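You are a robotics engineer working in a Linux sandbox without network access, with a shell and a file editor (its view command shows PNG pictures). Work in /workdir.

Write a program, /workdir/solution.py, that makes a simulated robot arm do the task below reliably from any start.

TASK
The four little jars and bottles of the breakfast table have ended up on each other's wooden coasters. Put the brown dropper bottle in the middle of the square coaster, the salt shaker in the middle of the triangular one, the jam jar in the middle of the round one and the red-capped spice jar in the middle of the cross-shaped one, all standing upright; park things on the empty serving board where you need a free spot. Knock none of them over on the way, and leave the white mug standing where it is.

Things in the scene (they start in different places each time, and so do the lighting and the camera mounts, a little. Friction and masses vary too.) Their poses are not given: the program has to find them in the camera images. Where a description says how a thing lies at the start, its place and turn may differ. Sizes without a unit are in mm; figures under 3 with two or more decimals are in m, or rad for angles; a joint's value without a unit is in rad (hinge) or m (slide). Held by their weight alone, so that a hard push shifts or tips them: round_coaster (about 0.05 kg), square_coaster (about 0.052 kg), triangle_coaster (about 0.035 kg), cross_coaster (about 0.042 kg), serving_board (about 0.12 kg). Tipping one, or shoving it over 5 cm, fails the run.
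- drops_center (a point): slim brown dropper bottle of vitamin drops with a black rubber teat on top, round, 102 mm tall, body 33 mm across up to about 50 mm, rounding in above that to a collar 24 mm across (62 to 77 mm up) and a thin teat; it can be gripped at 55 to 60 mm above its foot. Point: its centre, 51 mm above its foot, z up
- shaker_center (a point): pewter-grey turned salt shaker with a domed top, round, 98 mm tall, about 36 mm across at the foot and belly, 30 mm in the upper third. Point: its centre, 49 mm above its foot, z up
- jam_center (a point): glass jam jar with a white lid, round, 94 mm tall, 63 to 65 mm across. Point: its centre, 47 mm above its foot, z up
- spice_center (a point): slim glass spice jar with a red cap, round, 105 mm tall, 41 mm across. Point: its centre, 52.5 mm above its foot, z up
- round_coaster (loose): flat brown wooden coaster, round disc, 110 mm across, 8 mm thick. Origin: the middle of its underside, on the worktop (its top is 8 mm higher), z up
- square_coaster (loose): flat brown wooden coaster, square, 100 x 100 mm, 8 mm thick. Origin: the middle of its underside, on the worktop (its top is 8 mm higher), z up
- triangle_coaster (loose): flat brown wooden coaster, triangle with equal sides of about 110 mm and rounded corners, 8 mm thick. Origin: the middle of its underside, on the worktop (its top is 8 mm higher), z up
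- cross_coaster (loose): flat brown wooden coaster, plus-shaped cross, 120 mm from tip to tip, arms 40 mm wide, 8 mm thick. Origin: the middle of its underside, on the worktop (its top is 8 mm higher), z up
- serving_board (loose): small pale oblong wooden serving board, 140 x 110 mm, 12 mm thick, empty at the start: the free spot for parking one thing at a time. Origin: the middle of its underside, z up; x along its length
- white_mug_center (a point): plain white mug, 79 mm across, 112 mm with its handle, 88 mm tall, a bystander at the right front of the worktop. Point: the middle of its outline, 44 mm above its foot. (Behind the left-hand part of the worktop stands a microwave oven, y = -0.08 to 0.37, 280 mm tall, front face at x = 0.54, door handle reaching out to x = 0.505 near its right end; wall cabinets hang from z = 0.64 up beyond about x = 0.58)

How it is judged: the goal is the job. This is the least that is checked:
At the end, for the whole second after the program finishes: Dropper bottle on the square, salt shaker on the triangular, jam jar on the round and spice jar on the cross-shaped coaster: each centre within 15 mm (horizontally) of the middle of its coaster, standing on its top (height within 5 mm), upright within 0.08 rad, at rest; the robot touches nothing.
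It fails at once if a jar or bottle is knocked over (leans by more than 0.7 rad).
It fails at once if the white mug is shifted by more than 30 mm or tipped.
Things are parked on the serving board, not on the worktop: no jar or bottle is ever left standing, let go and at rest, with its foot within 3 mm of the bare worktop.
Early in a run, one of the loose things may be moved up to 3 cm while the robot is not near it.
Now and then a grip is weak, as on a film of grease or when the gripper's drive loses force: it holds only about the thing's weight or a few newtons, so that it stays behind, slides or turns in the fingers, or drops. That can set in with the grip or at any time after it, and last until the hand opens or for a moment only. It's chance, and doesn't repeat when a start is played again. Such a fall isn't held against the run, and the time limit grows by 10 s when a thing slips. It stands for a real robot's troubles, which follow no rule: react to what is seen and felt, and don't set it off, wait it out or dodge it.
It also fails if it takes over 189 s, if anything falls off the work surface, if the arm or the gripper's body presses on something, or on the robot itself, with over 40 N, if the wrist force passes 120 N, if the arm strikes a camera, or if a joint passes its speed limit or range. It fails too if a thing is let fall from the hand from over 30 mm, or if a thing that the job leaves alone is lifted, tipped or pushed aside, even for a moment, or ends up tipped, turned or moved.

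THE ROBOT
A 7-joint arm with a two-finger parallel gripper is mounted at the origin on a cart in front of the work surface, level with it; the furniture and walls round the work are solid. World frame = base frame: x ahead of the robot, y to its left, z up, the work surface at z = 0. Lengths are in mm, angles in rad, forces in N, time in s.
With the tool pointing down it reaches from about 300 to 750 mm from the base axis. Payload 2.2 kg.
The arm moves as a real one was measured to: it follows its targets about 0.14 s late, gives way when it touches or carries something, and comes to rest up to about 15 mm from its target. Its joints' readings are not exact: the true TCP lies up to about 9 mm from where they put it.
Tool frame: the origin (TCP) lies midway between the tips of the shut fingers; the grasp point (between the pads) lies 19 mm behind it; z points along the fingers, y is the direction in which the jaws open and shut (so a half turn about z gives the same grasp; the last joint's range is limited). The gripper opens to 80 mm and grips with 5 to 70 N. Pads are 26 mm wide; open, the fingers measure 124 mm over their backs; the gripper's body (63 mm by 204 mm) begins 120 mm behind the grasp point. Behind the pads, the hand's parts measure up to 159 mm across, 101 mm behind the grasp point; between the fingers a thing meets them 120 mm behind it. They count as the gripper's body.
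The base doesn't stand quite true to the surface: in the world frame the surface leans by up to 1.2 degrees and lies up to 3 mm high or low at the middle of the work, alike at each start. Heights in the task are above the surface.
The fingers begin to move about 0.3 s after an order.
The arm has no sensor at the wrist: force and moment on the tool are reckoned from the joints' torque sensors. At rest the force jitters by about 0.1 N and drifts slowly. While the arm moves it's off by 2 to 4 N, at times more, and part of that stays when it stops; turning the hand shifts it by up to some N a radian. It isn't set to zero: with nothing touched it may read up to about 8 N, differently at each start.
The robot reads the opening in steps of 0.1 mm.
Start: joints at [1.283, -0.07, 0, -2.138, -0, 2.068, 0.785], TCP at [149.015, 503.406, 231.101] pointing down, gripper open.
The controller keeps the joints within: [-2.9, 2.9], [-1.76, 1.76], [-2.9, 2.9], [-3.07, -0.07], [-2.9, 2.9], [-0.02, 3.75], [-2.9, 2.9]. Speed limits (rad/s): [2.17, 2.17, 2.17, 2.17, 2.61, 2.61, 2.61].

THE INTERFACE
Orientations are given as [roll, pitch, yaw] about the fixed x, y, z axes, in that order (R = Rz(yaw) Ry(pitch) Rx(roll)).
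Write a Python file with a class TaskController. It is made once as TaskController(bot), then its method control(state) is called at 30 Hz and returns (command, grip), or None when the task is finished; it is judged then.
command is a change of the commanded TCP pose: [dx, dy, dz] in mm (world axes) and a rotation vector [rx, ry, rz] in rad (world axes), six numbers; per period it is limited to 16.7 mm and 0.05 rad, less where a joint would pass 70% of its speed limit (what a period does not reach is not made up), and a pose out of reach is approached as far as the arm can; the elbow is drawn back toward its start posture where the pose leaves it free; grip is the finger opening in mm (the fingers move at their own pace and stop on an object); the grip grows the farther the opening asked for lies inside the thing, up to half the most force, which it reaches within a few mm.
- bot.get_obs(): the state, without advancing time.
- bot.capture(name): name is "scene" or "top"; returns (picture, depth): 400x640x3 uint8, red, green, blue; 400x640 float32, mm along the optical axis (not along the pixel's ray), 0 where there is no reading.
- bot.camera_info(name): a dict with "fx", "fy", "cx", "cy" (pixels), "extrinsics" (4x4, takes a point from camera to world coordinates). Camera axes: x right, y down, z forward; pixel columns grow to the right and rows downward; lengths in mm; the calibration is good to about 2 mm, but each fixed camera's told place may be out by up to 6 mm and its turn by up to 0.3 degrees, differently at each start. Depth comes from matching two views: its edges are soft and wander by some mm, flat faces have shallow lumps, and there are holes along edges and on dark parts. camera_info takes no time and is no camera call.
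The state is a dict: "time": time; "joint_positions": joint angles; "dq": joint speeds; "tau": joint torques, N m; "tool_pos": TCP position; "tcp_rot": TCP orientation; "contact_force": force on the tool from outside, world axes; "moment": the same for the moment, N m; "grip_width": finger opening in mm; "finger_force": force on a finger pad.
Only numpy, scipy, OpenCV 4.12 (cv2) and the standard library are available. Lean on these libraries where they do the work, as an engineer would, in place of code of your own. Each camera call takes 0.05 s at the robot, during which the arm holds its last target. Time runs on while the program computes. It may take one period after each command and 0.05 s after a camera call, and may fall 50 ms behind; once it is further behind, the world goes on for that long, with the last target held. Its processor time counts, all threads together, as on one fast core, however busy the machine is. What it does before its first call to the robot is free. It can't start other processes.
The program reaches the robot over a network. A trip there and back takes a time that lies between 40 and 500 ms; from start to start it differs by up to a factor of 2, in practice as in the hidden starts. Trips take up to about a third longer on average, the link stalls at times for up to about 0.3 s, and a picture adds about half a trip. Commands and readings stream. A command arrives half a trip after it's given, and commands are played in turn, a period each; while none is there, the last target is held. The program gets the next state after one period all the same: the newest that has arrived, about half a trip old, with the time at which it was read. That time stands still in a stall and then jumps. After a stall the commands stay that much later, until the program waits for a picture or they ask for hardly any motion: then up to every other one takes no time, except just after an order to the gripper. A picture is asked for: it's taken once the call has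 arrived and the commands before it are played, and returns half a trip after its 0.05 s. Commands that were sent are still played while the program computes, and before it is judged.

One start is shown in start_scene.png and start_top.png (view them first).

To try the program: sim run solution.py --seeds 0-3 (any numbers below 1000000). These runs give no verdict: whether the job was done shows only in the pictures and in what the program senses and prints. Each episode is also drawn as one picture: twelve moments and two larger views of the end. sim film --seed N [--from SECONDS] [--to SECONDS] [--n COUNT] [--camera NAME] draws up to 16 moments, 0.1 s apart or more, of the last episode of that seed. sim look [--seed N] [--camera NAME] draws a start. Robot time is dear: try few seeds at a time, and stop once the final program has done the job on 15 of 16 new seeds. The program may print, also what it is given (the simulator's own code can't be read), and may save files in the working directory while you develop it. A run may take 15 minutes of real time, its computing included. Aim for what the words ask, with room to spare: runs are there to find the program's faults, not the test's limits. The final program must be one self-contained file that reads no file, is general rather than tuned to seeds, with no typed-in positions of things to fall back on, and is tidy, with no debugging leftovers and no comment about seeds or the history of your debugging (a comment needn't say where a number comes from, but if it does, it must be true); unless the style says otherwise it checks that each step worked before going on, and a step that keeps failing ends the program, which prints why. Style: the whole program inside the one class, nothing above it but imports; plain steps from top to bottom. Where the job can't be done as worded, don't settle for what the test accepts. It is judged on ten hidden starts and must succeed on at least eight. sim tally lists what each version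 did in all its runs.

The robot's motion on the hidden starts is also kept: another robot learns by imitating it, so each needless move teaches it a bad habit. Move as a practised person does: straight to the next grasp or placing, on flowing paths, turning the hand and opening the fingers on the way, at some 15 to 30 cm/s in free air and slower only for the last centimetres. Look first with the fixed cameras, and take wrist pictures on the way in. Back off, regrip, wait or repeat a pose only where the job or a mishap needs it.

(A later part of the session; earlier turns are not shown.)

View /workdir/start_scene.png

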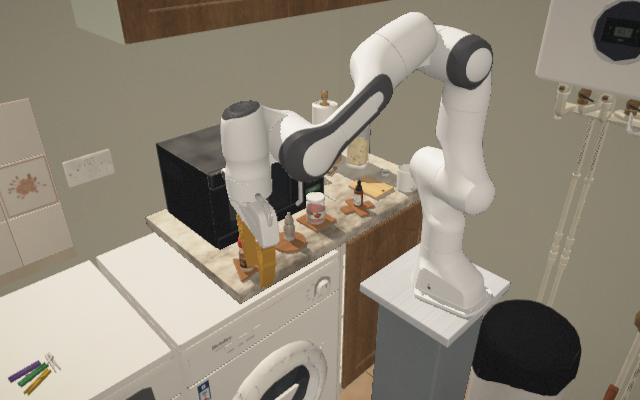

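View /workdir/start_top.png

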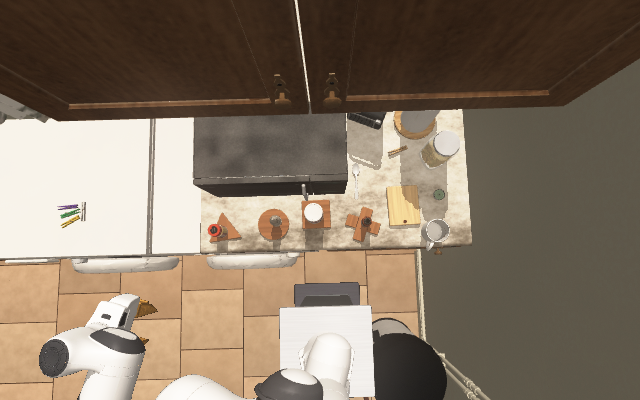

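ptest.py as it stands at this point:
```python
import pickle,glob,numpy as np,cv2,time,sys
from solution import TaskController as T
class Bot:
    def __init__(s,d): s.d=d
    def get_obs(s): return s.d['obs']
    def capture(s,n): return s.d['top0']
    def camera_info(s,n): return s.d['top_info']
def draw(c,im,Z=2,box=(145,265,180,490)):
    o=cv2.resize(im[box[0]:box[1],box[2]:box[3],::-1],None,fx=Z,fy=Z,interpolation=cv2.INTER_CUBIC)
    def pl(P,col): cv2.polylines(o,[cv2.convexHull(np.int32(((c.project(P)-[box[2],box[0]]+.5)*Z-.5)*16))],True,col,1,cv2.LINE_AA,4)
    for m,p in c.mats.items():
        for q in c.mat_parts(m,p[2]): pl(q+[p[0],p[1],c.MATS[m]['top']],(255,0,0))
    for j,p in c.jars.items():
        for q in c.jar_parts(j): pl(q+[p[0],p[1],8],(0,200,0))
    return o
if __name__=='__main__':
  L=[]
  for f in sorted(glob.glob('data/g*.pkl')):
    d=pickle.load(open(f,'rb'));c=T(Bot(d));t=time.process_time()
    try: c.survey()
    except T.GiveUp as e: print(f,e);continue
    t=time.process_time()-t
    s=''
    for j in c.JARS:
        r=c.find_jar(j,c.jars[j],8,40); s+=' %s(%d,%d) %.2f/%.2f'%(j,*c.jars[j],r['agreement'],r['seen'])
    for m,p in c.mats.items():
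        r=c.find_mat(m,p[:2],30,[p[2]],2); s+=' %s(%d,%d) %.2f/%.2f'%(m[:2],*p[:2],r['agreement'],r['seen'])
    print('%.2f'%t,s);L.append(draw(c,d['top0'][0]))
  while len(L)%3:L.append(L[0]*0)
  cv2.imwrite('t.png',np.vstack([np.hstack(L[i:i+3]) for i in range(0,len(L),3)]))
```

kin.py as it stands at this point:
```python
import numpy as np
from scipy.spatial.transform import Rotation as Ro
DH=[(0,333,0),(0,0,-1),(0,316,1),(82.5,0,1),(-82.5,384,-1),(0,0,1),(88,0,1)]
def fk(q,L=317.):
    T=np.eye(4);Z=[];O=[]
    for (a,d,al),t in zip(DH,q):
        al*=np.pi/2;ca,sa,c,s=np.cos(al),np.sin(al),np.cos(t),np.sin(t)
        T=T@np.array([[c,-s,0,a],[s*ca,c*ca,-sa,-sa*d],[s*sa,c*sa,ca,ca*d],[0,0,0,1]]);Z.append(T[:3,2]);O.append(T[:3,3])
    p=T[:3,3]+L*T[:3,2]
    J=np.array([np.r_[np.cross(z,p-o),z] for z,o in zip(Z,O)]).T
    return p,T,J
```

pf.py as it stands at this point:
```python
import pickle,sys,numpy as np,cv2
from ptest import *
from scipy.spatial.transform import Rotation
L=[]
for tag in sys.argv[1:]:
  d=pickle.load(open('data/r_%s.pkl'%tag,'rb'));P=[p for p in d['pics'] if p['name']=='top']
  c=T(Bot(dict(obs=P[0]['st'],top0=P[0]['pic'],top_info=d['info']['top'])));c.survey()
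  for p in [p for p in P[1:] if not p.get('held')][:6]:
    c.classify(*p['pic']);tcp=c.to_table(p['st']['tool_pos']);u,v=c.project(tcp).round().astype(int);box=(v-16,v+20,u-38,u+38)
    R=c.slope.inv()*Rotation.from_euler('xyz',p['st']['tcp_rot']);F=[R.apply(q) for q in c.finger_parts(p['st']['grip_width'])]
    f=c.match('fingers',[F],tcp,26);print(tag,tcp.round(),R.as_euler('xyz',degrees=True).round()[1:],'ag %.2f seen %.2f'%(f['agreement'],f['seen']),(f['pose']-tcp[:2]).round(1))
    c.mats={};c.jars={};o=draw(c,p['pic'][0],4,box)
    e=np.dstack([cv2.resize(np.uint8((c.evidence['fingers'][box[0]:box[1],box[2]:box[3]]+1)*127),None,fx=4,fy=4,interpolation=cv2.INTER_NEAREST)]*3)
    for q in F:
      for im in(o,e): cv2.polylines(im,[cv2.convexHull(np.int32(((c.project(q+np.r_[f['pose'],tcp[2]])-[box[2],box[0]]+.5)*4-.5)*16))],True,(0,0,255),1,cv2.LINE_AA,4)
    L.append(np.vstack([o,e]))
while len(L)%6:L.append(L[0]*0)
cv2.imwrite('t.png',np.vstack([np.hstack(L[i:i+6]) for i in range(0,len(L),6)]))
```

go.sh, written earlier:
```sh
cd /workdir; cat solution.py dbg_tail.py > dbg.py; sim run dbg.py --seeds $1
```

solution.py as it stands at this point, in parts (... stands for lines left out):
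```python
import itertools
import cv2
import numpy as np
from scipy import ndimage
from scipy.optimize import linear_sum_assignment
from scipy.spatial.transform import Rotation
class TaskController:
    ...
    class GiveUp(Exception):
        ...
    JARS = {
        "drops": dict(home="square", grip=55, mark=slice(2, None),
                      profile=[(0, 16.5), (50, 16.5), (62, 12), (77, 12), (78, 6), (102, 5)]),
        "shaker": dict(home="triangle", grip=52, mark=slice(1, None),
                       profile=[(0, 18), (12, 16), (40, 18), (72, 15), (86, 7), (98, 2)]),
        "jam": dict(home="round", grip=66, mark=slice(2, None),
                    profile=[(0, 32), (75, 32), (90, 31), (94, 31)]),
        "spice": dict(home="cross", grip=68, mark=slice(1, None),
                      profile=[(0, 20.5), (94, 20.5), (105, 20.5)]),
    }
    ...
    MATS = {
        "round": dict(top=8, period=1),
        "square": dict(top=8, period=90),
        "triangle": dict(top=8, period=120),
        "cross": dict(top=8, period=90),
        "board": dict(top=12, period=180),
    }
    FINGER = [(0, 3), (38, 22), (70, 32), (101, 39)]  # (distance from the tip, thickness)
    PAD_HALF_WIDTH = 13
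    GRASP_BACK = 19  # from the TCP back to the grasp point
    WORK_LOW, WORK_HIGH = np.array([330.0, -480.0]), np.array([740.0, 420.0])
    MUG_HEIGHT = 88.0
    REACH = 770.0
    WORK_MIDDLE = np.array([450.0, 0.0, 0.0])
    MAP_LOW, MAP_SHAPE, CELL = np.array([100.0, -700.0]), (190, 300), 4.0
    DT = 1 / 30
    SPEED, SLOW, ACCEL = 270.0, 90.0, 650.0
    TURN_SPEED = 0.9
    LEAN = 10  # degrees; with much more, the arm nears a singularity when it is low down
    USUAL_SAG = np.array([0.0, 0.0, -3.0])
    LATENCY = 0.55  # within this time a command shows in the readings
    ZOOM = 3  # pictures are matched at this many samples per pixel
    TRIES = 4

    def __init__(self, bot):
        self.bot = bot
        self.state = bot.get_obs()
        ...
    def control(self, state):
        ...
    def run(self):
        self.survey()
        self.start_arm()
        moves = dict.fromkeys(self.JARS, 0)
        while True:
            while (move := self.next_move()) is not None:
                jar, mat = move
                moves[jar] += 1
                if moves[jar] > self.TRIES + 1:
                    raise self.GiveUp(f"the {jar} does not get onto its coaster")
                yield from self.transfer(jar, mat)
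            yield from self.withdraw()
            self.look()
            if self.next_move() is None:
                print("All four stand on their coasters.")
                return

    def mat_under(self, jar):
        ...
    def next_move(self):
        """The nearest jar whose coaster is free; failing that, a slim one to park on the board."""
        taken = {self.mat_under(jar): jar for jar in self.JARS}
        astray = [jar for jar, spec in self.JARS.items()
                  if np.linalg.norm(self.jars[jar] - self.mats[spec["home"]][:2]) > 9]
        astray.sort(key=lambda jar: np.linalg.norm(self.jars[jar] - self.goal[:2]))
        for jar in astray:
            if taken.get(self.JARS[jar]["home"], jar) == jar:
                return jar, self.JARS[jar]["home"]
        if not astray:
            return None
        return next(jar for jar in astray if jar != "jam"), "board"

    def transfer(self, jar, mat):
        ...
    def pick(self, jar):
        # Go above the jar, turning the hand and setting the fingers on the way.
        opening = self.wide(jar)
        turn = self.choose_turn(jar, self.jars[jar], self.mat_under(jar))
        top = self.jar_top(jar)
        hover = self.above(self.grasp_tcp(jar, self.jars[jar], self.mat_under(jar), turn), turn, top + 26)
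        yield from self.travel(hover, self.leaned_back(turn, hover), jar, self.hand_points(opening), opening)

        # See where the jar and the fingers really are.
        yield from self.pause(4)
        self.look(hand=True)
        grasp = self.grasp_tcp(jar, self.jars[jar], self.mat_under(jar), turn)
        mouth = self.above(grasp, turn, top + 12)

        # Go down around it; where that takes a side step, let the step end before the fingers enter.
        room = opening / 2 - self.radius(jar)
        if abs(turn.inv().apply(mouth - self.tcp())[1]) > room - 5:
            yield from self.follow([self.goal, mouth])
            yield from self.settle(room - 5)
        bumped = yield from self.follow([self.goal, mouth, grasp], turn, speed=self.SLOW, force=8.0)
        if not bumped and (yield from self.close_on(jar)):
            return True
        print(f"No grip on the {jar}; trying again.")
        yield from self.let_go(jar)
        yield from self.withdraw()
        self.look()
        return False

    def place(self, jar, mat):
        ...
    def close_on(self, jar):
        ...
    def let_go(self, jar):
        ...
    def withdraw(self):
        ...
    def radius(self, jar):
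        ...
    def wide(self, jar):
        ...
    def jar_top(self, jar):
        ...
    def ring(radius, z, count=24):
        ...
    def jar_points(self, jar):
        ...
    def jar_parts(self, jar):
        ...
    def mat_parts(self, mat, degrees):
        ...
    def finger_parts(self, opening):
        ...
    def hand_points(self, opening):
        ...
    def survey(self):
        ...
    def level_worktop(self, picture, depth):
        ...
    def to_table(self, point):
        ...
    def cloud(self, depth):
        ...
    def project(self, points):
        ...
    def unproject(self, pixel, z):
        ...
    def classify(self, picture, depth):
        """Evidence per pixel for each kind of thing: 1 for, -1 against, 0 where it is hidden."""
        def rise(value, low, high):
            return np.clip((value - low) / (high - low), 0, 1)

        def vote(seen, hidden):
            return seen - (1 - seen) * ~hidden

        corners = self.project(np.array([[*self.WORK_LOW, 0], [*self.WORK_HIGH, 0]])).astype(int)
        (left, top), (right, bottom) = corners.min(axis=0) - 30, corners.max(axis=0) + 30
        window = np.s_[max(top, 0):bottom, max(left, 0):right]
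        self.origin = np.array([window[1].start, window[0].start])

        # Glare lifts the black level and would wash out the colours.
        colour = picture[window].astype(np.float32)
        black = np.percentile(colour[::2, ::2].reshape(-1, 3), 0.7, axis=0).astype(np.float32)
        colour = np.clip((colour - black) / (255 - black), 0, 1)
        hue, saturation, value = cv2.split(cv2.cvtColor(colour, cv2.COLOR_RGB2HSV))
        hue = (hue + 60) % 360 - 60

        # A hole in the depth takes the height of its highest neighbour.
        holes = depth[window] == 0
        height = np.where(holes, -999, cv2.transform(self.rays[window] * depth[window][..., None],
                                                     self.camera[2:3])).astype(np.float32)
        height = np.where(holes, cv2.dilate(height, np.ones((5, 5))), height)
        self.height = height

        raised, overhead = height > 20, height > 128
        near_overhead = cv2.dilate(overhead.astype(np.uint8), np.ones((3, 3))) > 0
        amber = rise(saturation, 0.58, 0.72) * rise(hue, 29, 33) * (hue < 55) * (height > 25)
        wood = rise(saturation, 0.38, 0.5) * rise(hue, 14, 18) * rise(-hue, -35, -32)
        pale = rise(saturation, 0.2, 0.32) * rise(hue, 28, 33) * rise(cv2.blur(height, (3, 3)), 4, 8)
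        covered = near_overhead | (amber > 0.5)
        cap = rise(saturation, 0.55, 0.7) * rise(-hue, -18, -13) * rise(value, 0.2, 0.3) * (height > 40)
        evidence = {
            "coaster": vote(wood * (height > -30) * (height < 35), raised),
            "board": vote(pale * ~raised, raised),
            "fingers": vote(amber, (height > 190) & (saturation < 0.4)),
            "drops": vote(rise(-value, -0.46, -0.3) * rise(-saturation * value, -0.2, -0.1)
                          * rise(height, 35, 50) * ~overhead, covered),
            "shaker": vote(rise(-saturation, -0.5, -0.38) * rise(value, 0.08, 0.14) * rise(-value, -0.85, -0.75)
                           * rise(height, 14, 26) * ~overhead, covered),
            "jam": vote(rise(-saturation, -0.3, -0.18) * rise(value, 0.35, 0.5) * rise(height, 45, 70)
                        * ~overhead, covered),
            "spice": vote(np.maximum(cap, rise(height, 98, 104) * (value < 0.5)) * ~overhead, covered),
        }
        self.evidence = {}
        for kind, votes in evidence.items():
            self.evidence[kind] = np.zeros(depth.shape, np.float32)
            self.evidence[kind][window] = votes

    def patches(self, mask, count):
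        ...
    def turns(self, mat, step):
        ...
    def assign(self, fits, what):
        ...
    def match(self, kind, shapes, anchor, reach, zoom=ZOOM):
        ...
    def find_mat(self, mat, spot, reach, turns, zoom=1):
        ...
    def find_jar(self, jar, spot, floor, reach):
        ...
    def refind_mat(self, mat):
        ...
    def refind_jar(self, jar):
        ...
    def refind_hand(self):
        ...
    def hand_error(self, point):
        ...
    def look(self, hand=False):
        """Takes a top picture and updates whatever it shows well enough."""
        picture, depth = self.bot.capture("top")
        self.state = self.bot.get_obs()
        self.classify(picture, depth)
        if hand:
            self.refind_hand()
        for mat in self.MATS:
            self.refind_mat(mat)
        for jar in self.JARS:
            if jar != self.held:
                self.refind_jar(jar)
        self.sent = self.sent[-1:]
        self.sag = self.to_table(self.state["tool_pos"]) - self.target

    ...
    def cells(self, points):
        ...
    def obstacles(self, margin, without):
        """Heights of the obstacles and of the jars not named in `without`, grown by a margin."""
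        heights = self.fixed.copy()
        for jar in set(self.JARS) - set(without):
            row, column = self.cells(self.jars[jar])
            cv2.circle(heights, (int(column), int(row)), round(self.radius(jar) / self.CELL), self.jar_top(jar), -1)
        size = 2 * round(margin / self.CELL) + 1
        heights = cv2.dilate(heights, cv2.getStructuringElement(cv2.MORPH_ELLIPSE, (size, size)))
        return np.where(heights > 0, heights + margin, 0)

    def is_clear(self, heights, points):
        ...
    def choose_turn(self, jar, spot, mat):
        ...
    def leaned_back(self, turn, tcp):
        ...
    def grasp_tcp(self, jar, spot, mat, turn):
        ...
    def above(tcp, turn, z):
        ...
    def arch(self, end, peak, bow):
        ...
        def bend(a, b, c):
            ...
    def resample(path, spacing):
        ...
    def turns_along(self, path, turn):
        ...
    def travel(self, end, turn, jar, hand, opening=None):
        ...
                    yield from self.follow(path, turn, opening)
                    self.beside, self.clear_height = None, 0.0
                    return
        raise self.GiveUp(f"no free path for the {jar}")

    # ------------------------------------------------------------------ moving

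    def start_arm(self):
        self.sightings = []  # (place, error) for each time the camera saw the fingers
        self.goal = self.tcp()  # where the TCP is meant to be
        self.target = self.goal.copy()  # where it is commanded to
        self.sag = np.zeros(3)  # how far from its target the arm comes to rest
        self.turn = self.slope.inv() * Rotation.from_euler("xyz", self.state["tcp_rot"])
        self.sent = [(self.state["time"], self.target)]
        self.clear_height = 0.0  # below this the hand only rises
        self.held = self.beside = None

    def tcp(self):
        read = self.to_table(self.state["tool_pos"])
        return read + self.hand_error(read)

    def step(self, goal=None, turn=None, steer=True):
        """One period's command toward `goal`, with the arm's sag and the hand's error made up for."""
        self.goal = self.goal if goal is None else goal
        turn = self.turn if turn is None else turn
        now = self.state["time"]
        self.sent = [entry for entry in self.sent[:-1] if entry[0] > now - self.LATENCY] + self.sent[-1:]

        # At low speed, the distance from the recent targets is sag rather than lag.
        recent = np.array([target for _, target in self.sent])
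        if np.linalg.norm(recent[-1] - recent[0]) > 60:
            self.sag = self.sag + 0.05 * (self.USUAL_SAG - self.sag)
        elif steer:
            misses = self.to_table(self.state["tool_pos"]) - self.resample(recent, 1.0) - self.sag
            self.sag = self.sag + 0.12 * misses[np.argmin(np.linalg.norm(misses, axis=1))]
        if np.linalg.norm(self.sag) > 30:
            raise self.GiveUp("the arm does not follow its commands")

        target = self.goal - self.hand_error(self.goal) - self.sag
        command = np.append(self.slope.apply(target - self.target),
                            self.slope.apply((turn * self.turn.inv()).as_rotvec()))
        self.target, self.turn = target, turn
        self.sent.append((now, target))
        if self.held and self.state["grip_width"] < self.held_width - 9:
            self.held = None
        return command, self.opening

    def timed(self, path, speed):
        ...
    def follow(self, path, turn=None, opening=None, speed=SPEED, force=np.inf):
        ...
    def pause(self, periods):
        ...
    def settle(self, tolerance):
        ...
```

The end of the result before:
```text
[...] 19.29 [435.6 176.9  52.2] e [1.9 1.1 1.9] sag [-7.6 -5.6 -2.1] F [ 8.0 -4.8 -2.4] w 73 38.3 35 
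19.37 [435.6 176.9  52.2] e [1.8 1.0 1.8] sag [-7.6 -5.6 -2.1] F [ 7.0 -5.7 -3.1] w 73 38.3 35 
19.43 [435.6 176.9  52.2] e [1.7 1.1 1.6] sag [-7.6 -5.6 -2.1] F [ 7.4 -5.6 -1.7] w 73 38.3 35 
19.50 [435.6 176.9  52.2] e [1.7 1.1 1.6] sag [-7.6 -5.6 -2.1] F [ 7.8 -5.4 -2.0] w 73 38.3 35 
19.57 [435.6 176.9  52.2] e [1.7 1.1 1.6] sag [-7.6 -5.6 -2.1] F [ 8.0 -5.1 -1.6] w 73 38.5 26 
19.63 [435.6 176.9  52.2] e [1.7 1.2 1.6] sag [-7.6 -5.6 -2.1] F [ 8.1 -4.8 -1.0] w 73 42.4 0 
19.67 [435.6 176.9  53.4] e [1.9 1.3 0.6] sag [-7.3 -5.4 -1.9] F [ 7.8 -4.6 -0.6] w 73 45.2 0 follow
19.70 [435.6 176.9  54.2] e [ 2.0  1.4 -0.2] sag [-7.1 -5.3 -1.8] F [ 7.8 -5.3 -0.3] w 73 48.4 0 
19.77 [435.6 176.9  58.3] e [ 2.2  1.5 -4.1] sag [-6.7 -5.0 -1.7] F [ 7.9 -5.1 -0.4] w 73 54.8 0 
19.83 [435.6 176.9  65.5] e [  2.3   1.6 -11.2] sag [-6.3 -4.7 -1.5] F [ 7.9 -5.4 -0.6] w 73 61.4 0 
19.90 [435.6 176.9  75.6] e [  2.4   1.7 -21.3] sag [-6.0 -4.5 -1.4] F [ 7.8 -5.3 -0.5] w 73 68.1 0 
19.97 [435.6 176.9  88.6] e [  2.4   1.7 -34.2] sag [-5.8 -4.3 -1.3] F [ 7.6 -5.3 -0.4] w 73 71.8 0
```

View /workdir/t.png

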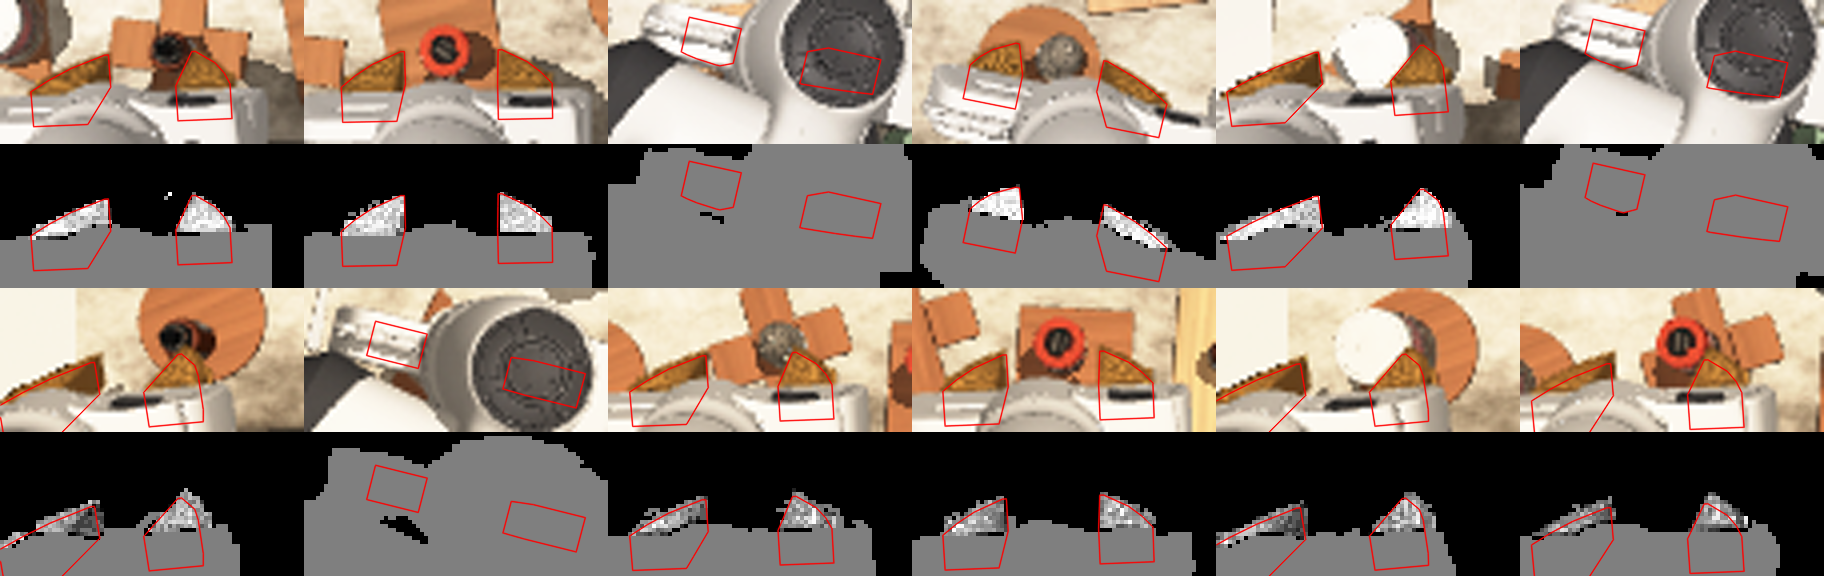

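```bash
cd /workdir; cat > a4.py <<'E'
import pickle,sys,glob,numpy as np,cv2
from ptest import *
from kin import *
np.set_printoptions(precision=2,suppress=True,linewidth=200)
def hsv(pic):
    c=pic[110:290,150:500].astype(np.float32);b=np.percentile(c.reshape(-1,3),.7,axis=0).astype(np.float32)
    return cv2.cvtColor(np.clip((pic.astype(np.float32)-b)/(255-b),0,1),cv2.COLOR_RGB2HSV)
for f in sorted(glob.glob('data/g*.pkl')):
    d=pickle.load(open(f,'rb'));c=T(Bot(d));c.survey();h=hsv(d['top0'][0]);z=c.cloud(d['top0'][1])[...,2]
    m=(z>150)&(z<400)&(h[...,1]>.5)&(d['top0'][1]>0)&(h[...,2]>.15);m[:285]=0;m[:,200:]=0;m=cv2.erode(m.astype(np.uint8),np.ones((3,3)))>0
    w=cv2.erode((c.evidence['coaster']>.5).astype(np.uint8),np.ones((3,3)))>0
    print(f[5:],'fing',np.percentile(h[m],[10,50,90],axis=0).T[:2].ravel(),'wood',np.percentile(h[w],[10,50,90],axis=0).T[:2].ravel())
for tag in('37305','37277'):
  d=pickle.load(open('data/r_%s.pkl'%tag,'rb'));P=d['pics']
  c=T(Bot(dict(obs=P[0]['st'],top0=P[0]['pic'],top_info=d['info']['top'])));c.survey()
  for p in P[1:8:2]:
    c.classify(*p['pic']);h=hsv(p['pic'][0]);z=c.cloud(p['pic'][1])[...,2];m=(z>135)&(z<330)&(h[...,1]>.5)&(h[...,2]>.2);m[:200]=0;m[260:]=0
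    if m.sum()>20:print(tag,np.percentile(h[m],[10,50,90],axis=0).T.ravel())
E
python3 a4.py
cat > a5.py <<'E'
import pickle,sys,numpy as np
from kin import *
from ptest import *
np.set_printoptions(precision=1,suppress=True,linewidth=200,floatmode='fixed')
for tag in sys.argv[1:]:
  d=pickle.load(open('data/r_%s.pkl'%tag,'rb'));L=d['log'];P=d['pics']
  c=T(Bot(dict(obs=P[0]['st'],top0=P[0]['pic'],top_info=d['info']['top'])));c.survey()
  for p in P[1:13]:
    k=p['k'];out=[];R=Ro.from_rotvec(L[k]['turn']);yaw=Ro.from_euler('z',-R.as_euler('xyz')[2])
    for j in (0,15,22,29,36,43,50):
        if k+j>=len(L) or (p['held'] and j>36):break
        path=T.resample([l['target'] for l in L[max(k-1,k+j-18):k+j+1]],.5);m=c.to_table(L[k+j]['st']['tool_pos'])-path
        m=yaw.apply(m[np.argmin(abs(m[:,2]+2))]);out.append('%5.1f,%5.1f'%tuple(m[:2]))
    print(tag,'place' if p['held'] else 'pick ',L[k]['goal'].round()[:2],'q3 %5.2f'%p['st']['joint_positions'][2],' |'.join(out))
E
python3 a5.py 37305 37277
```

```text
g0_37460.pkl fing [32.57 33.21 33.77  0.78  0.79  0.81] wood [24.63 25.39 26.12  0.62  0.63  0.64]
g1_35942.pkl fing [30.53 31.53 32.22  0.76  0.77  0.79] wood [24.5  25.65 26.42  0.63  0.64  0.65]
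g2_37277.pkl fing [30.67 31.45 31.95  0.76  0.77  0.79] wood [22.18 22.94 23.85  0.65  0.66  0.67]
g3_37305.pkl fing [31.65 32.54 33.07  0.78  0.79  0.8 ] wood [23.61 24.42 25.12  0.62  0.63  0.65]
g4_37491.pkl fing [31.34 31.76 32.42  0.76  0.77  0.81] wood [25.59 27.35 31.85  0.56  0.59  0.62]
g5_34973.pkl fing [30.1  30.9  31.66  0.77  0.78  0.8 ] wood [24.52 25.4  27.01  0.62  0.65  0.66]
gx_34419.pkl fing [31.74 32.7  33.57  0.78  0.79  0.81] wood [25.21 25.92 26.62  0.63  0.64  0.65]
gx_34721.pkl fing [31.27 32.1  33.    0.77  0.78  0.8 ] wood [24.69 27.38 29.32  0.57  0.59  0.62]
gx_34729.pkl fing [31.28 31.95 32.76  0.76  0.77  0.79] wood [24.72 26.01 26.91  0.62  0.64  0.67]
gx_34849.pkl fing [29.17 30.   30.64  0.77  0.78  0.8 ] wood [23.65 24.83 26.67  0.63  0.65  0.66]
gx_34910.pkl fing [30.   30.88 31.48  0.78  0.79  0.81] wood [23.28 24.19 24.92  0.64  0.65  0.66]
gx_35027.pkl fing [30.97 31.73 32.47  0.76  0.78  0.8 ] wood [23.93 25.   25.97  0.63  0.64  0.67]
gx_35285.pkl fing [28.8  29.69 30.52  0.78  0.8   0.81] wood [23.89 25.59 29.04  0.59  0.62  0.65]
gx_35436.pkl fing [31.07 31.76 32.45  0.74  0.76  0.79] wood [23.7  24.57 25.44  0.61  0.62  0.63]
gx_35475.pkl fing [29.05 30.41 31.22  0.54  0.62  0.64] wood [22.98 23.74 24.82  0.61  0.64  0.67]
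gx_35752.pkl fing [30.45 31.06 31.81  0.86  0.91  0.95] wood [24.48 26.76 29.08  0.55  0.57  0.6 ]
gx_36239.pkl fing [28.31 28.85 29.76  0.76  0.77  0.79] wood [20.91 21.87 23.37  0.63  0.64  0.65]
gx_36998.pkl fing [28.77 29.39 30.75  0.69  0.74  0.75] wood [22.43 23.26 24.18  0.64  0.66  0.68]
gx_37322.pkl fing [29.67 30.36 31.26  0.81  0.82  0.84] wood [23.01 23.95 24.96  0.64  0.65  0.67]
gx_37404.pkl fing [31.1  31.91 32.55  0.77  0.78  0.8 ] wood [23.68 24.5  25.44  0.62  0.63  0.64]
37305 [31.8  32.43 33.23  0.73  0.76  0.77  0.43  0.56  0.67]
37305 [32.16 32.64 33.17  0.73  0.75  0.77  0.48  0.58  0.68]
37305 [31.86 32.78 33.61  0.72  0.75  0.77  0.45  0.58  0.72]
37277 [30.26 31.52 32.37  0.73  0.76  0.78  0.37  0.57  0.73]
37277 [30.72 31.43 32.45  0.73  0.75  0.76  0.5   0.62  0.76]
37277 [30.8  31.51 32.38  0.73  0.75  0.76  0.51  0.63  0.78]
37305 pick  [411.0 177.0] q3 -0.09  -4.2,  1.6 | -1.8,  0.9 | -7.2,  0.5 |-10.0, -0.5 | -7.7,  0.1 | -6.7, -0.3 | -6.5, -1.0
37305 place [ 614.0 -242.0] q3 -0.25 -19.0,  2.4 | -9.2,  3.5 | -9.4,  3.3 | -7.7,  4.3 | -7.1,  4.4
37305 pick  [420.0  26.0] q3  0.16  -3.9, -5.9 | -3.0, -4.7 | -9.3, -1.4 | -9.4,  1.3 | -6.9,  1.5 | -6.7,  2.1 | -5.4,  2.6
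37305 place [436.0 177.0] q3  0.27 -15.4,-13.9 | -7.1, -4.2 | -7.7, -4.8 | -6.4, -4.8 | -6.1, -4.5
37305 pick  [ 601.0 -233.0] q3 -0.22  -9.1,  0.0 | -7.7,  1.9 | -9.4,  1.6 | -9.7,  1.5 | -9.5,  1.5 | -9.5,  1.3 | -8.6,  1.6
37305 place [443.0  31.0] q3  0.17 -21.1, -0.5 | -3.7, -2.6 | -8.1, -2.7 | -7.1, -1.8 | -5.7, -1.6
37305 pick  [ 480.0 -159.0] q3 -0.17 -13.5, 12.2 | -7.6,  5.5 | -9.5,  5.2 | -8.3,  3.4 | -6.8,  2.8 | -6.6,  1.8 | -7.5,  1.9
37305 place [ 613.0 -241.0] q3 -0.07 -19.4,  3.4 | -8.0,  2.8 |-10.4,  3.0 |-10.1,  3.1 | -8.9,  3.2
37305 pick  [439.0 321.0] q3  0.56  -7.9, -8.5 | -3.6, -7.4 | -4.4, -6.7 | -4.5, -6.3 | -4.7, -8.0 | -3.7, -8.5 | -0.6, -7.1
37305 place [ 492.0 -149.0] q3 -0.30 -20.8,  4.7 |-10.9,  3.2 |-11.1,  2.9 | -9.1,  2.5 | -8.9,  2.6
37305 pick  [ 598.0 -234.0] q3 -0.12 -11.0, -1.0 | -8.3,  1.3 | -9.4,  1.2 | -9.4,  1.2 | -9.4,  1.3 | -9.3,  1.2 | -8.5,  1.2
37305 place [453.0 325.0] q3  0.33 -14.5,-12.3 | -6.9, -6.3 | -7.6, -6.1 | -6.5, -5.2 | -5.2, -5.1
37277 pick  [407.0 333.0] q3 -0.07  -3.3,  0.2 | -2.1, -0.7 | -6.3, -4.9 | -6.7, -6.4 | -4.8, -6.3 | -4.3, -5.9 | -4.2, -5.3
37277 place [ 437.0 -127.0] q3 -0.55 -14.0,  1.7 | -7.3,  4.9 | -8.0,  5.1 | -6.7,  5.6 | -6.0,  4.4
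37277 pick  [ 526.0 -250.0] q3 -0.24  -9.6,  1.3 | -8.3,  2.2 | -8.4,  2.1 | -7.4,  2.3 | -8.2,  1.5 | -8.4,  0.9 | -7.9,  0.5
37277 place [443.0 331.0] q3  0.34 -17.6,-12.8 | -9.2, -7.0 | -8.6, -6.8 | -9.1, -6.3 | -8.1, -6.5
37277 pick  [450.0 152.0] q3 -0.02   0.4, 11.1 | -1.5,  3.0 | -8.4,  0.3 | -7.6,  0.2 | -5.4,  0.0 | -6.8, -0.3 | -6.5, -0.3
37277 place [ 535.0 -256.0] q3 -0.26 -19.7,  4.7 |-10.3,  2.8 |-10.3,  2.3 | -8.1,  2.6 | -7.4,  2.6
37277 pick  [432.0  25.0] q3  0.16   2.5, -5.8 | -1.0, -5.0 | -8.8, -2.9 | -7.5,  2.3 | -6.5,  2.6 | -6.8,  1.8 | -6.3, -0.0
37277 place [465.0 160.0] q3  0.22 -12.9, -4.5 | -7.2, -3.1 | -6.6, -3.3 | -5.5, -3.1 | -5.3, -2.9
37277 pick  [429.0 341.0] q3  0.27  -8.6, -7.5 | -4.8, -6.7 | -5.7, -6.1 | -5.3, -7.0 | -5.3, -8.5 | -3.0, -7.5 | -1.3, -7.8
37277 place [444.0 331.0] q3  0.07   2.9, -2.7 | -4.0, -6.2 | -5.9, -6.2 | -5.3, -5.4 | -5.3, -5.4
37277 pick  [454.0 169.0] q3 -0.09   1.4,  8.8 | -1.0,  1.7 | -9.0, -0.5 | -7.7,  0.6 | -5.6,  0.4 | -6.5, -1.1 | -6.1, -1.1
37277 place [465.0 160.0] q3 -0.06   4.5,  0.0 | -1.8,  0.3 | -2.6,  0.6 | -2.2,  1.1 | -2.3,  1.0
```

```bash
cd /workdir; cat > a6.py <<'E'
import pickle,sys,numpy as np
from kin import *
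from ptest import *
np.set_printoptions(precision=1,suppress=True,linewidth=200,floatmode='fixed')
for tag in sys.argv[1:]:
  d=pickle.load(open('data/r_%s.pkl'%tag,'rb'));L=d['log'];P=d['pics']
  for k,e in d['ev']:
    if e not in('open','close'):continue
    g=L[k]['goal'];yaw=Ro.from_rotvec(L[k]['turn']).as_euler('xyz')[2];Y=Ro.from_euler('z',-yaw);out=[]
    if e=='open':
      ks=[j for j in range(k+10,min(k+80,len(L)))];z=np.array([L[j]['tcp'][2] for j in ks])-g[2]
      for h in (3,10,20,30,45,60):
        j=ks[np.argmax(z>h)];out.append('%5.1f,%5.1f'%tuple(Y.apply(L[j]['tcp']-g)[:2]))
    else:
      ks=[j for j in range(k-55,k+30)];z=np.array([L[j]['tcp'][2] for j in ks])-g[2];R=Ro.from_rotvec(L[k]['turn']).inv()
      for h in (70,55,45,30,15,6):
        j=ks[np.argmax(z<h)];out.append('%5.1f,%5.1f'%tuple(R.apply(L[j]['tcp']-g)[:2]*[1,-1]))
      j=k+next(i for i in range(60) if L[k+i]['held']);out.append(str(Y.apply(L[j]['tcp']-g)))
    print(tag,'%5s'%e,g.round()[:2],' |'.join(out))
E
python3 a6.py 37305 37277 | sort -k2,2 -s
```

```text
37305  open [ 614.0 -242.0]   5.1, -0.5 |  8.1, -1.7 |  9.5, -2.0 | 10.7, -2.0 | 11.3, -1.7 | 10.7, -1.3
37305  open [436.0 177.0]   3.7,  2.1 |  6.9,  2.5 |  8.1,  2.6 |  9.5,  2.7 | 10.0,  2.7 |  7.2,  1.8
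37305  open [443.0  31.0]   5.2,  0.3 |  6.1, -0.2 |  7.6, -1.1 |  8.3, -1.4 | 10.0, -2.0 | 11.0, -3.2
37305  open [ 613.0 -241.0]   0.4,  0.7 |  6.8, -0.3 |  9.1, -0.4 | 10.3, -0.3 | 11.1, -0.2 | 10.7, -0.2
37305  open [ 492.0 -149.0]   5.4, -0.2 |  8.9,  0.1 | 10.1,  0.4 | 10.6,  0.5 | 11.9,  0.4 | 13.7,  0.0
37305  open [453.0 325.0]   4.0,  2.8 |  2.7,  6.0 |  2.3,  6.3 |  1.2,  7.0 |  1.7,  7.4 |  2.2,  8.6
37277  open [ 437.0 -127.0]   2.2, -1.6 |  5.4, -1.2 |  6.8, -0.9 |  7.6, -0.7 |  9.7, -0.2 | 11.1, -0.5
37277  open [443.0 331.0]   6.4,  2.6 |  9.2,  5.0 |  9.0,  5.2 |  9.1,  5.2 |  9.6,  4.0 | 10.3,  1.2
37277  open [ 535.0 -256.0]   2.9, -0.1 |  8.2, -0.2 |  9.4, -0.7 | 10.4, -0.8 | 11.2, -0.8 | 11.1,  0.4
37277  open [465.0 160.0]   4.6,  1.6 |  6.5,  1.2 |  8.3,  1.0 |  9.1,  1.0 | 10.2,  2.3 |  9.9,  4.7
37277  open [444.0 331.0]   0.6,  1.5 |  5.7,  3.4 |  7.6,  3.2 |  8.2,  3.1 |  9.9,  2.1 | 10.4,  1.3
37277  open [465.0 160.0]   1.1,  0.9 |  2.6,  0.5 |  4.1,  0.3 |  5.4,  0.4 |  6.5,  1.7 |  6.5,  4.8
37277  open [444.0 331.0]   0.2,  1.3 |  6.0,  3.5 |  7.3,  3.3 |  8.5,  3.1 | 10.2,  2.1 | 10.6,  1.2
37277  open [465.0 160.0]   1.3,  0.9 |  2.4,  0.5 |  3.7,  0.3 |  4.5,  0.4 |  5.9,  1.8 |  5.9,  4.8
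37277  open [444.0 331.0]   0.5,  1.4 |  6.0,  3.5 |  7.9,  3.2 |  8.3,  3.1 |  9.7,  2.6 | 10.6,  1.2
37277  open [465.0 160.0]   1.2,  0.9 |  2.4,  0.6 |  4.0,  0.3 |  5.5,  0.6 |  6.4,  1.8 |  6.4,  4.8
37277  open [444.0 331.0]   1.5,  1.6 |  5.3,  3.1 |  7.3,  2.9 |  8.4,  2.7 |  9.2,  2.3 | 10.6, -0.4
37277  open [465.0 160.0]   0.5,  0.8 |  0.5,  0.8 |  0.5,  0.8 |  0.5,  0.8 |  0.5,  0.8 |  0.5,  0.8
37305 close [428.0 174.0]  -2.1, -2.2 | -5.6, -3.8 | -6.7, -3.6 | -4.3, -2.5 | -0.6, -1.0 |  1.1, -0.8 |[ 2.1  0.1 -2.0]
37305 close [433.0  26.0]  -1.3,  3.4 | -5.5,  6.6 | -7.0,  8.2 | -5.6,  8.1 | -1.7,  6.2 |  0.2,  5.1 |[ 2.8 -3.0 -3.5]
37305 close [ 616.0 -237.0]  -3.6, -0.2 | -3.3, -0.5 | -2.8, -0.4 | -1.7, -0.2 | -0.8, -0.2 | -0.3, -0.2 |[2.1 0.9 1.2]
37305 close [ 495.0 -164.0]   0.0, -2.1 |  0.5, -3.8 |  0.5, -3.7 |  1.8, -3.4 |  2.9, -3.1 |  1.7, -2.6 |[ 0.8 -0.2  0.2]
37305 close [451.0 323.0]   0.0, -3.4 | -0.2,  0.9 | -0.2, -0.6 |  0.3, -1.4 |  3.0, -1.1 |  3.9,  0.3 |[ 1.4  2.8 -4.7]
37305 close [ 614.0 -238.0]  -0.4, -1.3 | -0.6, -1.1 | -0.6, -0.8 | -0.4, -0.3 | -0.2, -0.2 |  0.1, -0.2 |[2.0 0.3 0.5]
37277 close [423.0 334.0]  -1.6, -3.9 | -4.6, -6.1 | -4.8, -6.3 | -1.8, -4.3 |  0.9, -2.2 |  1.5, -0.9 |[1.6 0.7 0.1]
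37277 close [ 538.0 -253.0]  -1.3,  0.5 |  0.2, -0.4 |  0.9, -0.5 | -0.0, -0.7 | -0.6, -1.0 | -0.6, -1.2 |[1.2 0.3 1.3]
37277 close [465.0 153.0]  -8.0, -5.4 | -9.5, -5.2 | -5.7, -3.7 | -0.9, -2.1 | -0.0, -1.5 | -0.9, -1.2 |[-0.3 -1.3  5.2]
37277 close [446.0  25.0]  -5.1,  1.6 |-10.0,  3.4 |-10.5,  5.4 | -5.3,  8.2 | -1.6,  6.1 | -0.5,  3.2 |[ 0.2 -3.1  4.0]
37277 close [441.0 342.0]  -0.2, -0.6 | -0.9,  0.6 | -0.3, -1.2 |  0.1, -1.7 |  2.6, -0.5 |  3.7, -0.1 |[ 2.2  1.8 -0.4]
37277 close [468.0 170.0]  -4.8, -4.6 |-10.3, -5.1 | -8.7, -3.2 | -4.1, -1.2 | -0.1, -1.0 | -0.6, -2.3 |[-0.4 -1.5  5.3]
37277 close [439.0 340.0]   0.6, -0.5 | -0.6, -0.1 | -0.3, -1.6 | -0.6, -0.1 |  1.9,  0.8 |  2.9,  0.8 |[ 2.5  0.1 -0.6]
37277 close [464.0 169.0]  -4.2, -4.4 |-10.2, -5.0 | -8.9, -3.4 | -4.2, -1.5 | -0.3, -0.8 | -0.5, -2.0 |[-0.5 -1.5  5.2]
37277 close [441.0 342.0]  -0.2, -1.4 | -0.5, -0.1 | -0.2, -1.4 | -0.5, -1.1 |  1.9,  0.6 |  2.9,  1.0 |[ 2.6  0.2 -0.5]
37277 close [466.0 169.0]  -4.2, -4.4 |-10.1, -5.1 | -8.8, -3.3 | -4.2, -1.3 | -0.3, -0.8 | -0.6, -2.1 |[-0.5 -1.4  5.3]
37277 close [441.0 342.0]  -0.4, -1.1 | -0.5, -0.1 | -0.3, -1.4 | -0.4, -1.1 |  1.9,  0.7 |  2.8,  1.2 |[ 2.6  0.0 -0.6]
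37277 close [464.0 170.0]  -4.4, -4.4 |-10.2, -4.9 | -9.4, -3.7 | -3.9, -1.4 | -0.3, -1.0 | -0.8, -2.2 |[-0.5 -1.5  5.4]
```

```bash
cd /workdir; python3 - <<'E'
s=open('solution.py').read()
def between(a,b,new):
    global s
    i=s.index(a);j=s.index(b) if b else len(s);s=s[:i]+new+s[j:]
def rep(a,b):
    global s
    assert a in s,a
    s=s.replace(a,b)
rep('amber = rise(saturation, 0.58, 0.72) * rise(hue, 29, 33) * (hue < 55) * (height > 25)',
'''amber = (rise((hue - 24.5) / 6.5 + (saturation - 0.63) / 0.12, 0.55, 1.1) * rise(saturation, 0.5, 0.62)
                 * (hue < 45) * (height > 25))''')
rep('''        self.sent = self.sent[-1:]
        self.sag = self.to_table(self.state["tool_pos"]) - self.target
''','''        self.sent = [(self.state["time"], self.sent[-1][1])]
''')
rep('''            self.look()
            down =''','''            self.look()
            self.trim[2] += self.tcp()[2] - self.goal[2]
            down =''')
rep('''        self.look(hand=True)
''','''        for _ in range(self.TRIES):
            self.look(hand=True)
            if self.sightings:
                break
        else:
            raise self.GiveUp("cannot see the fingers")
''')
between('    def start_arm(','    def tcp(','''    def start_arm(self):
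        self.sightings = []  # (place, error) for each time the camera saw the fingers
        self.goal = self.tcp()  # where the TCP is meant to be
        self.target = self.goal.copy()  # where it is commanded to
        self.turn = self.slope.inv() * Rotation.from_euler("xyz", self.state["tcp_rot"])
        self.rising = 0.7  # 1 after the hand went up, 0 after it went down
        self.trim = np.zeros(3)  # the part of the arm's miss that `friction_miss` does not foresee
        self.sent = [(self.state["time"], self.goal)]
        self.clear_height = 0.0  # below this the hand only rises
        self.held = self.beside = None

    def friction_miss(self):
        """How far joint friction keeps the TCP from its target: inward going down, outward going up."""
        outward = self.goal[:2] / np.linalg.norm(self.goal[:2])
        return np.append(outward * (-7.5 + 11 * self.rising), -1.5 - 4 * self.rising)

''')
between('    def step(','        command = np.append(','''    def step(self, goal=None, turn=None, steer=True):
        """One period's command toward `goal`, with the arm's miss and the hand's error made up for."""
        if goal is not None:
            self.rising = np.clip(self.rising + np.clip((goal[2] - self.goal[2]) / 8, -0.25, 0.25), 0, 1)
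            self.goal = goal
        turn = self.turn if turn is None else turn
        now = self.state["time"]
        self.sent = [entry for entry in self.sent[:-1] if entry[0] > now - self.LATENCY] + self.sent[-1:]

        # At low speed, the arm's distance from the recent path is a miss rather than lag.
        recent = np.array([point for _, point in self.sent])
        if np.linalg.norm(recent[-1] - recent[0]) > 60 or self.rising > 0.8:
            self.trim = 0.95 * self.trim
        elif steer:
            misses = self.to_table(self.state["tool_pos"]) - self.resample(recent, 1.0) - self.trim
            self.trim = self.trim + 0.06 * misses[np.argmin(np.linalg.norm(misses, axis=1))]
        if np.linalg.norm(self.trim) > 25:
            raise self.GiveUp("the arm does not follow its commands")

        aim = self.goal - self.hand_error(self.goal) - self.trim
        target = aim - self.friction_miss()
''')
rep('self.sent.append((now, target))','self.sent.append((now, aim))')
rep('    USUAL_SAG = np.array([0.0, 0.0, -3.0])\n','')
rep('heights + margin, 0)','heights + margin * 1.5, 0)')
rep('''self.mats[spec["home"]][:2]) > 9]
        astray.sort(key=lambda jar: np.linalg.norm(self.jars[jar] - self.goal[:2]))''','''self.mats[spec["home"]][:2]) > 10]
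        astray.sort(key=lambda jar: np.linalg.norm(self.jars[jar] - self.goal[:2]))''')
rep('''        if abs(turn.inv().apply(mouth - self.tcp())[1]) > room - 5:
            yield from self.follow([self.goal, mouth])
            yield from self.settle(room - 5)''','''        if abs(turn.inv().apply(mouth - self.goal)[1]) > room - 2:
            yield from self.follow([self.goal, mouth])
            yield from self.settle(room - 3)''')
open('solution.py','w').write(s)
t=open('dbg_tail.py').read().replace('s.sag','s.trim');open('dbg_tail.py','w').write(t)
E
python3 pf.py 37305 37277; bash go.sh 1-4
```

```text
37305 [409. 177. 138.] [-17.   2.] ag 0.89 seen 0.43 [0.5 2.6]
37305 [416.  17. 144.] [-17.   1.] ag 0.91 seen 0.47 [1.  4.7]
37305 [ 598. -234.  141.] [-10. -13.] ag -0.00 seen 0.00 [6.  0.1]
37305 [ 476. -158.  130.] [-19. -11.] ag 0.91 seen 0.37 [1.6 4.7]
37305 [436. 315. 130.] [-19.   4.] ag 0.91 seen 0.41 [0.5 0.5]
37305 [ 596. -236.  135.] [ -9. -13.] ag 0.00 seen 0.00 [1.6 3.5]
37277 [404. 334. 137.] [-18.   4.] ag 0.84 seen 0.42 [-9.2  7.7]
37277 [ 523. -246.  129.] [ -9. -15.] ag 0.00 seen 0.00 [-6.9  1.6]
37277 [449. 157. 133.] [-18.   1.] ag 0.86 seen 0.42 [-8.8 10. ]
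37277 [432.  20. 140.] [-18.   1.] ag 0.89 seen 0.45 [-7.7 10. ]
37277 [430. 336. 129.] [-19.   4.] ag 0.88 seen 0.41 [-10.7   7.9]
37277 [454. 173. 139.] [-19.   1.] ag 0.86 seen 0.42 [-8.6  9.1]
seed 1: ran (48.56 s, 0.24 s of it while the program computed)
  peaks (forces smoothed over 0.04 s; joint_speed as a share of its limit): {'wrist_N': 9.17, 'joint_speed': 0.39}
  printed:
    tag 37277
    0.0 MOVE drops [420. 334.] board [ 433. -126.  172.]
    3.6   look he [-9.2  8.7] sag [2.1 1.8 1.1] {}
    6.0   closed True 29.391000000000002 35.0 err [-1.4 -3.1  8.3]
    9.2   look he None sag [ 0.3 -0.6  1.2] {}
    10.0   open w 29.391000000000002 tcp [ 439.5 -126.4   54.4] err [2.6 0.6 7. ]
    10.6   opened err [ 2.6 -0.2  2.6]
    10.6 MOVE jam [ 534. -251.] round [438. 331.   0.]
    12.8   look he None sag [-0.3 -0.2  0.7] {}
    14.7   closed True 61.206 35.0 err [-3.1  1.1  5.2]
    18.8   look he None sag [-2.3 -1.7 -1. ] {'drops': [4.4, 4.2]}
    19.6   open w 61.206 tcp [443.2 332.   59.5] err [1.  0.9 4.9]
    20.1   opened err [3.  1.4 0.2]
    20.1 MOVE shaker [463. 152.] triangle [ 532. -255.    0.]
    22.4   look he [-8.3  9.5] sag [ 3.4  0.9 -2.5] {}
    24.7   closed True 31.31 35.0 err [-3.2 -0.5 11.7]
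    28.1   look he None sag [-1.6  0.7 -0.3] {}
    28.9   open w 31.31 tcp [ 535.7 -255.8   48. ] err [ 0.8 -0.1  3.5]
    29.4   opened err [ 3.4 -0.   3.4]
    29.4 MOVE spice [443.  25.] cross [462. 160.  16.]
    32.1   look he [-6.8 10.2] sag [ 2.9  0.4 -1.3] {'shaker': [6.8, 4.8]}
    34.4   closed True 38.279 35.0 err [-3.9  4.  10.2]
    36.1   look he None sag [-1.1  0.4  0.8] {}
    36.9   open w 37.875 tcp [468.2 160.   64.9] err [3.2 0.3 6.1]
    37.5   opened err [3.2 0.7 1.5]
    37.5 MOVE drops [ 437. -122.] square [431.  16.  -4.]
    40.2   look he [-6.4 11.3] sag [ 2.1 -0.7  0.8] {'spice': [2.2, 1.1]}
    42.5   closed True 27.977 35.0 err [-2.5  1.5  8.7]
    44.2   look he None sag [2. 1. 1.] {'board': [-1.7, 1.8, 0.0]}
    45.0   open w 27.977 tcp [435.3  15.1  48.1] err [ 1.1 -1.   4.3]
    45.6   opened err [1.5 0.1 1. ]
    47.1   look he None sag [ 0.9 -0.2  0.3] {}
    All four stand on their coasters.
    47.1 END {'drops': [0.0, 0.0], 'shaker': [7.6, 4.4], 'jam': [-0.9, 0.7], 'spice': [2.2, 1.1]}
seed 2: ran (48.59 s, 0.23 s of it while the program computed)
  peaks (forces smoothed over 0.04 s; joint_speed as a share of its limit): {'wrist_N': 8.4, 'joint_speed': 0.38}
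  printed:
    tag 35942
    0.0 MOVE drops [465. 182.] board [441. 327. 172.]
    3.6   look he [0.8 4.5] sag [1.8 0.8 0.9] {}
    5.9   closed True 29.391000000000002 35.0 err [-1.3 -2.2  7.8]
    7.7   look he None sag [-0.9  0.2  0.8] {}
    8.5   open w 29.391000000000002 tcp [447.1 328.5  52.5] err [2.2 0.9 4.5]
    9.0   opened err [2.5 1.1 1.6]
    9.0 MOVE jam [460.  17.] round [453. 186.   0.]
    11.8   look he [0.8 3.9] sag [ 2.6 -0.   0.2] {'drops': [0.3, -5.1]}
    13.7   closed True 60.499 35.0 err [-1.7 -2.3  7.3]
    15.6   look he None sag [-1.9 -0.7 -0.4] {}
    16.4   open w 60.499 tcp [456.8 186.3  59.6] err [1.5 0.4 5.3]
    16.9   opened err [2.5 1.  2.2]
    16.9 MOVE shaker [ 509. -297.] triangle [458.  18.  96.]
    20.4   look he None sag [-2.4  3.4  2.6] {}
    22.7   closed True 30.199 35.0 err [-2.6  0.8  3.4]
    25.7   look he None sag [ 0.8 -0.   0. ] {}
    26.5   open w 30.199 tcp [463.   17.   43.1] err [ 1.  -0.6  3.8]
    27.0   opened err [ 1.2 -0.2  0.2]
    27.0 MOVE spice [ 429. -151.] cross [ 522. -288.    0.]
    29.4   look he [2.8 5.7] sag [ 2.6 -0.6  0. ] {}
    31.6   closed True 38.279 35.0 err [-2.8 -0.6  7.2]
    33.4   look he None sag [-0.3  0.2  0.1] {}
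    34.2   open w 38.279 tcp [ 525.9 -289.    61.2] err [ 0.9 -0.5  4.4]
    34.7   opened err [ 1.8 -0.5  2.6]
    34.7 MOVE drops [441. 322.] square [ 446. -141.   60.]
    38.7   look he [0.5 3.6] sag [-0.6  0.   0.9] {'drops': [-0.3, 2.6], 'spice': [3.4, 1.5]}
    41.0   closed True 29.391000000000002 35.0 err [ 1.3 -0.4  6.5]
    44.4   look he None sag [ 1.8  0.  -0. ] {}
    45.1   open w 29.391000000000002 tcp [ 451.3 -141.4   45.4] err [1.  0.7 3.7]
    45.7   opened err [2.  0.5 2.6]
    47.2   look he None sag [1.  0.  0.3] {}
    All four stand on their coasters.
    47.2 END {'drops': [0.0, 0.0], 'shaker': [-1.3, 0.2], 'jam': [0.6, -0.0], 'spice': [2.6, 0.8]}
seed 3: ran (57.2 s, 0.28 s of it while the program computed)
  peaks (forces smoothed over 0.04 s; joint_speed as a share of its limit): {'wrist_N': 8.11, 'joint_speed': 0.37}
  printed:
    tag 37460
    0.0 MOVE drops [434. -29.] board [435. 104.   0.]
    4.1   look he [-3.2 -0.5] sag [ 0.6  1.1 -0.8] {}
    6.3   closed True 29.29 35.0 err [-0.7 -2.4 10.6]
    8.2   look he None sag [-0.7  0.5  0.6] {}
    8.9   open w 29.29 tcp [442.9 103.6  54.9] err [ 3.3 -0.3  5.7]
    9.5   opened err [3.4 0.2 2.3]
    9.5 MOVE jam [431. 297.] round [438. -51.   0.]
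    11.9   look he [-6.  -4.4] sag [-0.3 -0.3  0.2] {'drops': [2.7, -2.2]}
    13.8   closed True 61.307 35.0 err [ 2.4 -0.2  7. ]
    16.9   look he None sag [ 0.3  0.3 -0.1] {}
    17.7   open w 61.307 tcp [442.9 -50.8  57.2] err [0.1 0.5 3.9]
    18.2   opened err [0.8 0.2 0.3]
    18.2 MOVE drops [438. 102.] square [433. 301.  80.]
    20.4   look he [-4.3 -2.7] sag [2.1 0.7 0.5] {}
    22.6   closed True 29.29 35.0 err [-2.6  0.1  8.3]
    24.6   look he None sag [-0.6  0.2  0.9] {}
    25.4   open w 29.29 tcp [438.9 302.2  47.9] err [2.  0.7 4.5]
    25.9   opened err [3.  1.  2.9]
    25.9 MOVE shaker [ 418. -219.] board [433. 105.   0.]
    29.4   look he [-0.5 -0.5] sag [-0.1 -0.1  0.3] {'drops': [3.3, 0.6]}
    31.8   closed True 30.502000000000002 35.0 err [-0.3  1.   9.4]
    34.5   look he None sag [ 0.4 -0.1  0.6] {}
    35.3   open w 30.502000000000002 tcp [438.3 103.2  51.1] err [ 1.1 -0.6  6. ]
    35.8   opened err [ 1.8 -0.2  3.3]
    35.8 MOVE spice [ 504. -335.] cross [ 433. -220.   80.]
    39.1   look he None sag [-0.8 -0.3  0.4] {'shaker': [2.2, -1.1]}
    41.3   closed True 38.178000000000004 35.0 err [-2.5  1.2  5.3]
    43.0   look he None sag [ 2.8 -0.1 -2.5] {'triangle': [1.8, -0.9, 0.0]}
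    43.8   open w 38.178000000000004 tcp [ 434.6 -221.    68. ] err [-2.3 -0.4 11.1]
    44.3   opened err [-2.1 -0.3  7.2]
    44.3 MOVE shaker [436. 102.] triangle [ 508. -337.    0.]
    47.1   look he [-3.8 -2.7] sag [2.  0.7 1.3] {'spice': [-2.7, 3.9]}
    49.4   closed True 30.502000000000002 35.0 err [-2.4 -0.8  8.1]
    52.9   look he None sag [-1.2  0.6 -0.1] {}
    53.6   open w 26.967000000000002 tcp [ 511.8 -338.4   43.3] err [0.3 0.3 3.1]
    54.2   opened err [ 2.3 -0.5  1.9]
    55.7   look he None sag [-0.1  0.3 -0.5] {'board': [2.1, -1.1, 4.0]}
    All four stand on their coasters.
    55.7 END {'drops': [3.3, 1.2], 'shaker': [-0.0, -0.0], 'jam': [-0.2, -0.2], 'spice': [-2.7, 3.9]}
seed 4: ran (31.12 s, 0.14 s of it while the program computed)
  peaks (forces smoothed over 0.04 s; joint_speed as a share of its limit): {'wrist_N': 7.23, 'joint_speed': 0.36}
  printed:
    tag 37491
    0.0 MOVE shaker [454. 347.] board [ 538. -241.    0.]
    3.8   look he [-9.   3.4] sag [0.5 0.9 0.4] {}
    6.3   closed True 31.007 35.0 err [-1.3 -2.3 19. ]
    10.4   look he None sag [-1.8  0.8 -0.4] {}
    11.2   open w 31.007 tcp [ 545.3 -242.8   45.8] err [1.3 0.2 4.6]
    11.8   opened err [3.8 0.1 1.8]
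    11.8 MOVE spice [437.  39.] cross [449. 352.  10.]
    14.6   look he [-8.7  4.9] sag [ 2.9  0.7 -1.1] {'shaker': [4.1, 5.3]}
    16.8   closed True 38.178000000000004 35.0 err [-4.5  2.9 11.1]
    19.5   look he None sag [-0.   0.2  0.3] {}
    20.3   open w 37.168 tcp [455.1 353.6  66.9] err [2.6 1.1 8.4]
    20.8   opened err [4.3 1.5 8.1]
    20.8 MOVE shaker [ 542. -237.] triangle [433.  42. 100.]
    24.8   look he None sag [-0.5 -0.5  0.6] {'spice': [3.8, 0.6]}
    27.1   closed True 29.088 35.0 err [-3.7  1.2  6.7]
    Giving up: the shaker slipped
    29.6 END {'drops': [26.8, 315.3], 'shaker': [109.2, -279.0], 'jam': [-41.9, -304.1], 'spice': [3.8, 0.6]}
seed 1 drawn, picture: /workdir/pics/film_29_1.png
seed 2 drawn, picture: /workdir/pics/film_29_2.png
seed 3 drawn, picture: /workdir/pics/film_29_3.png
seed 4 drawn, picture: /workdir/pics/film_29_4.png
4 run
```

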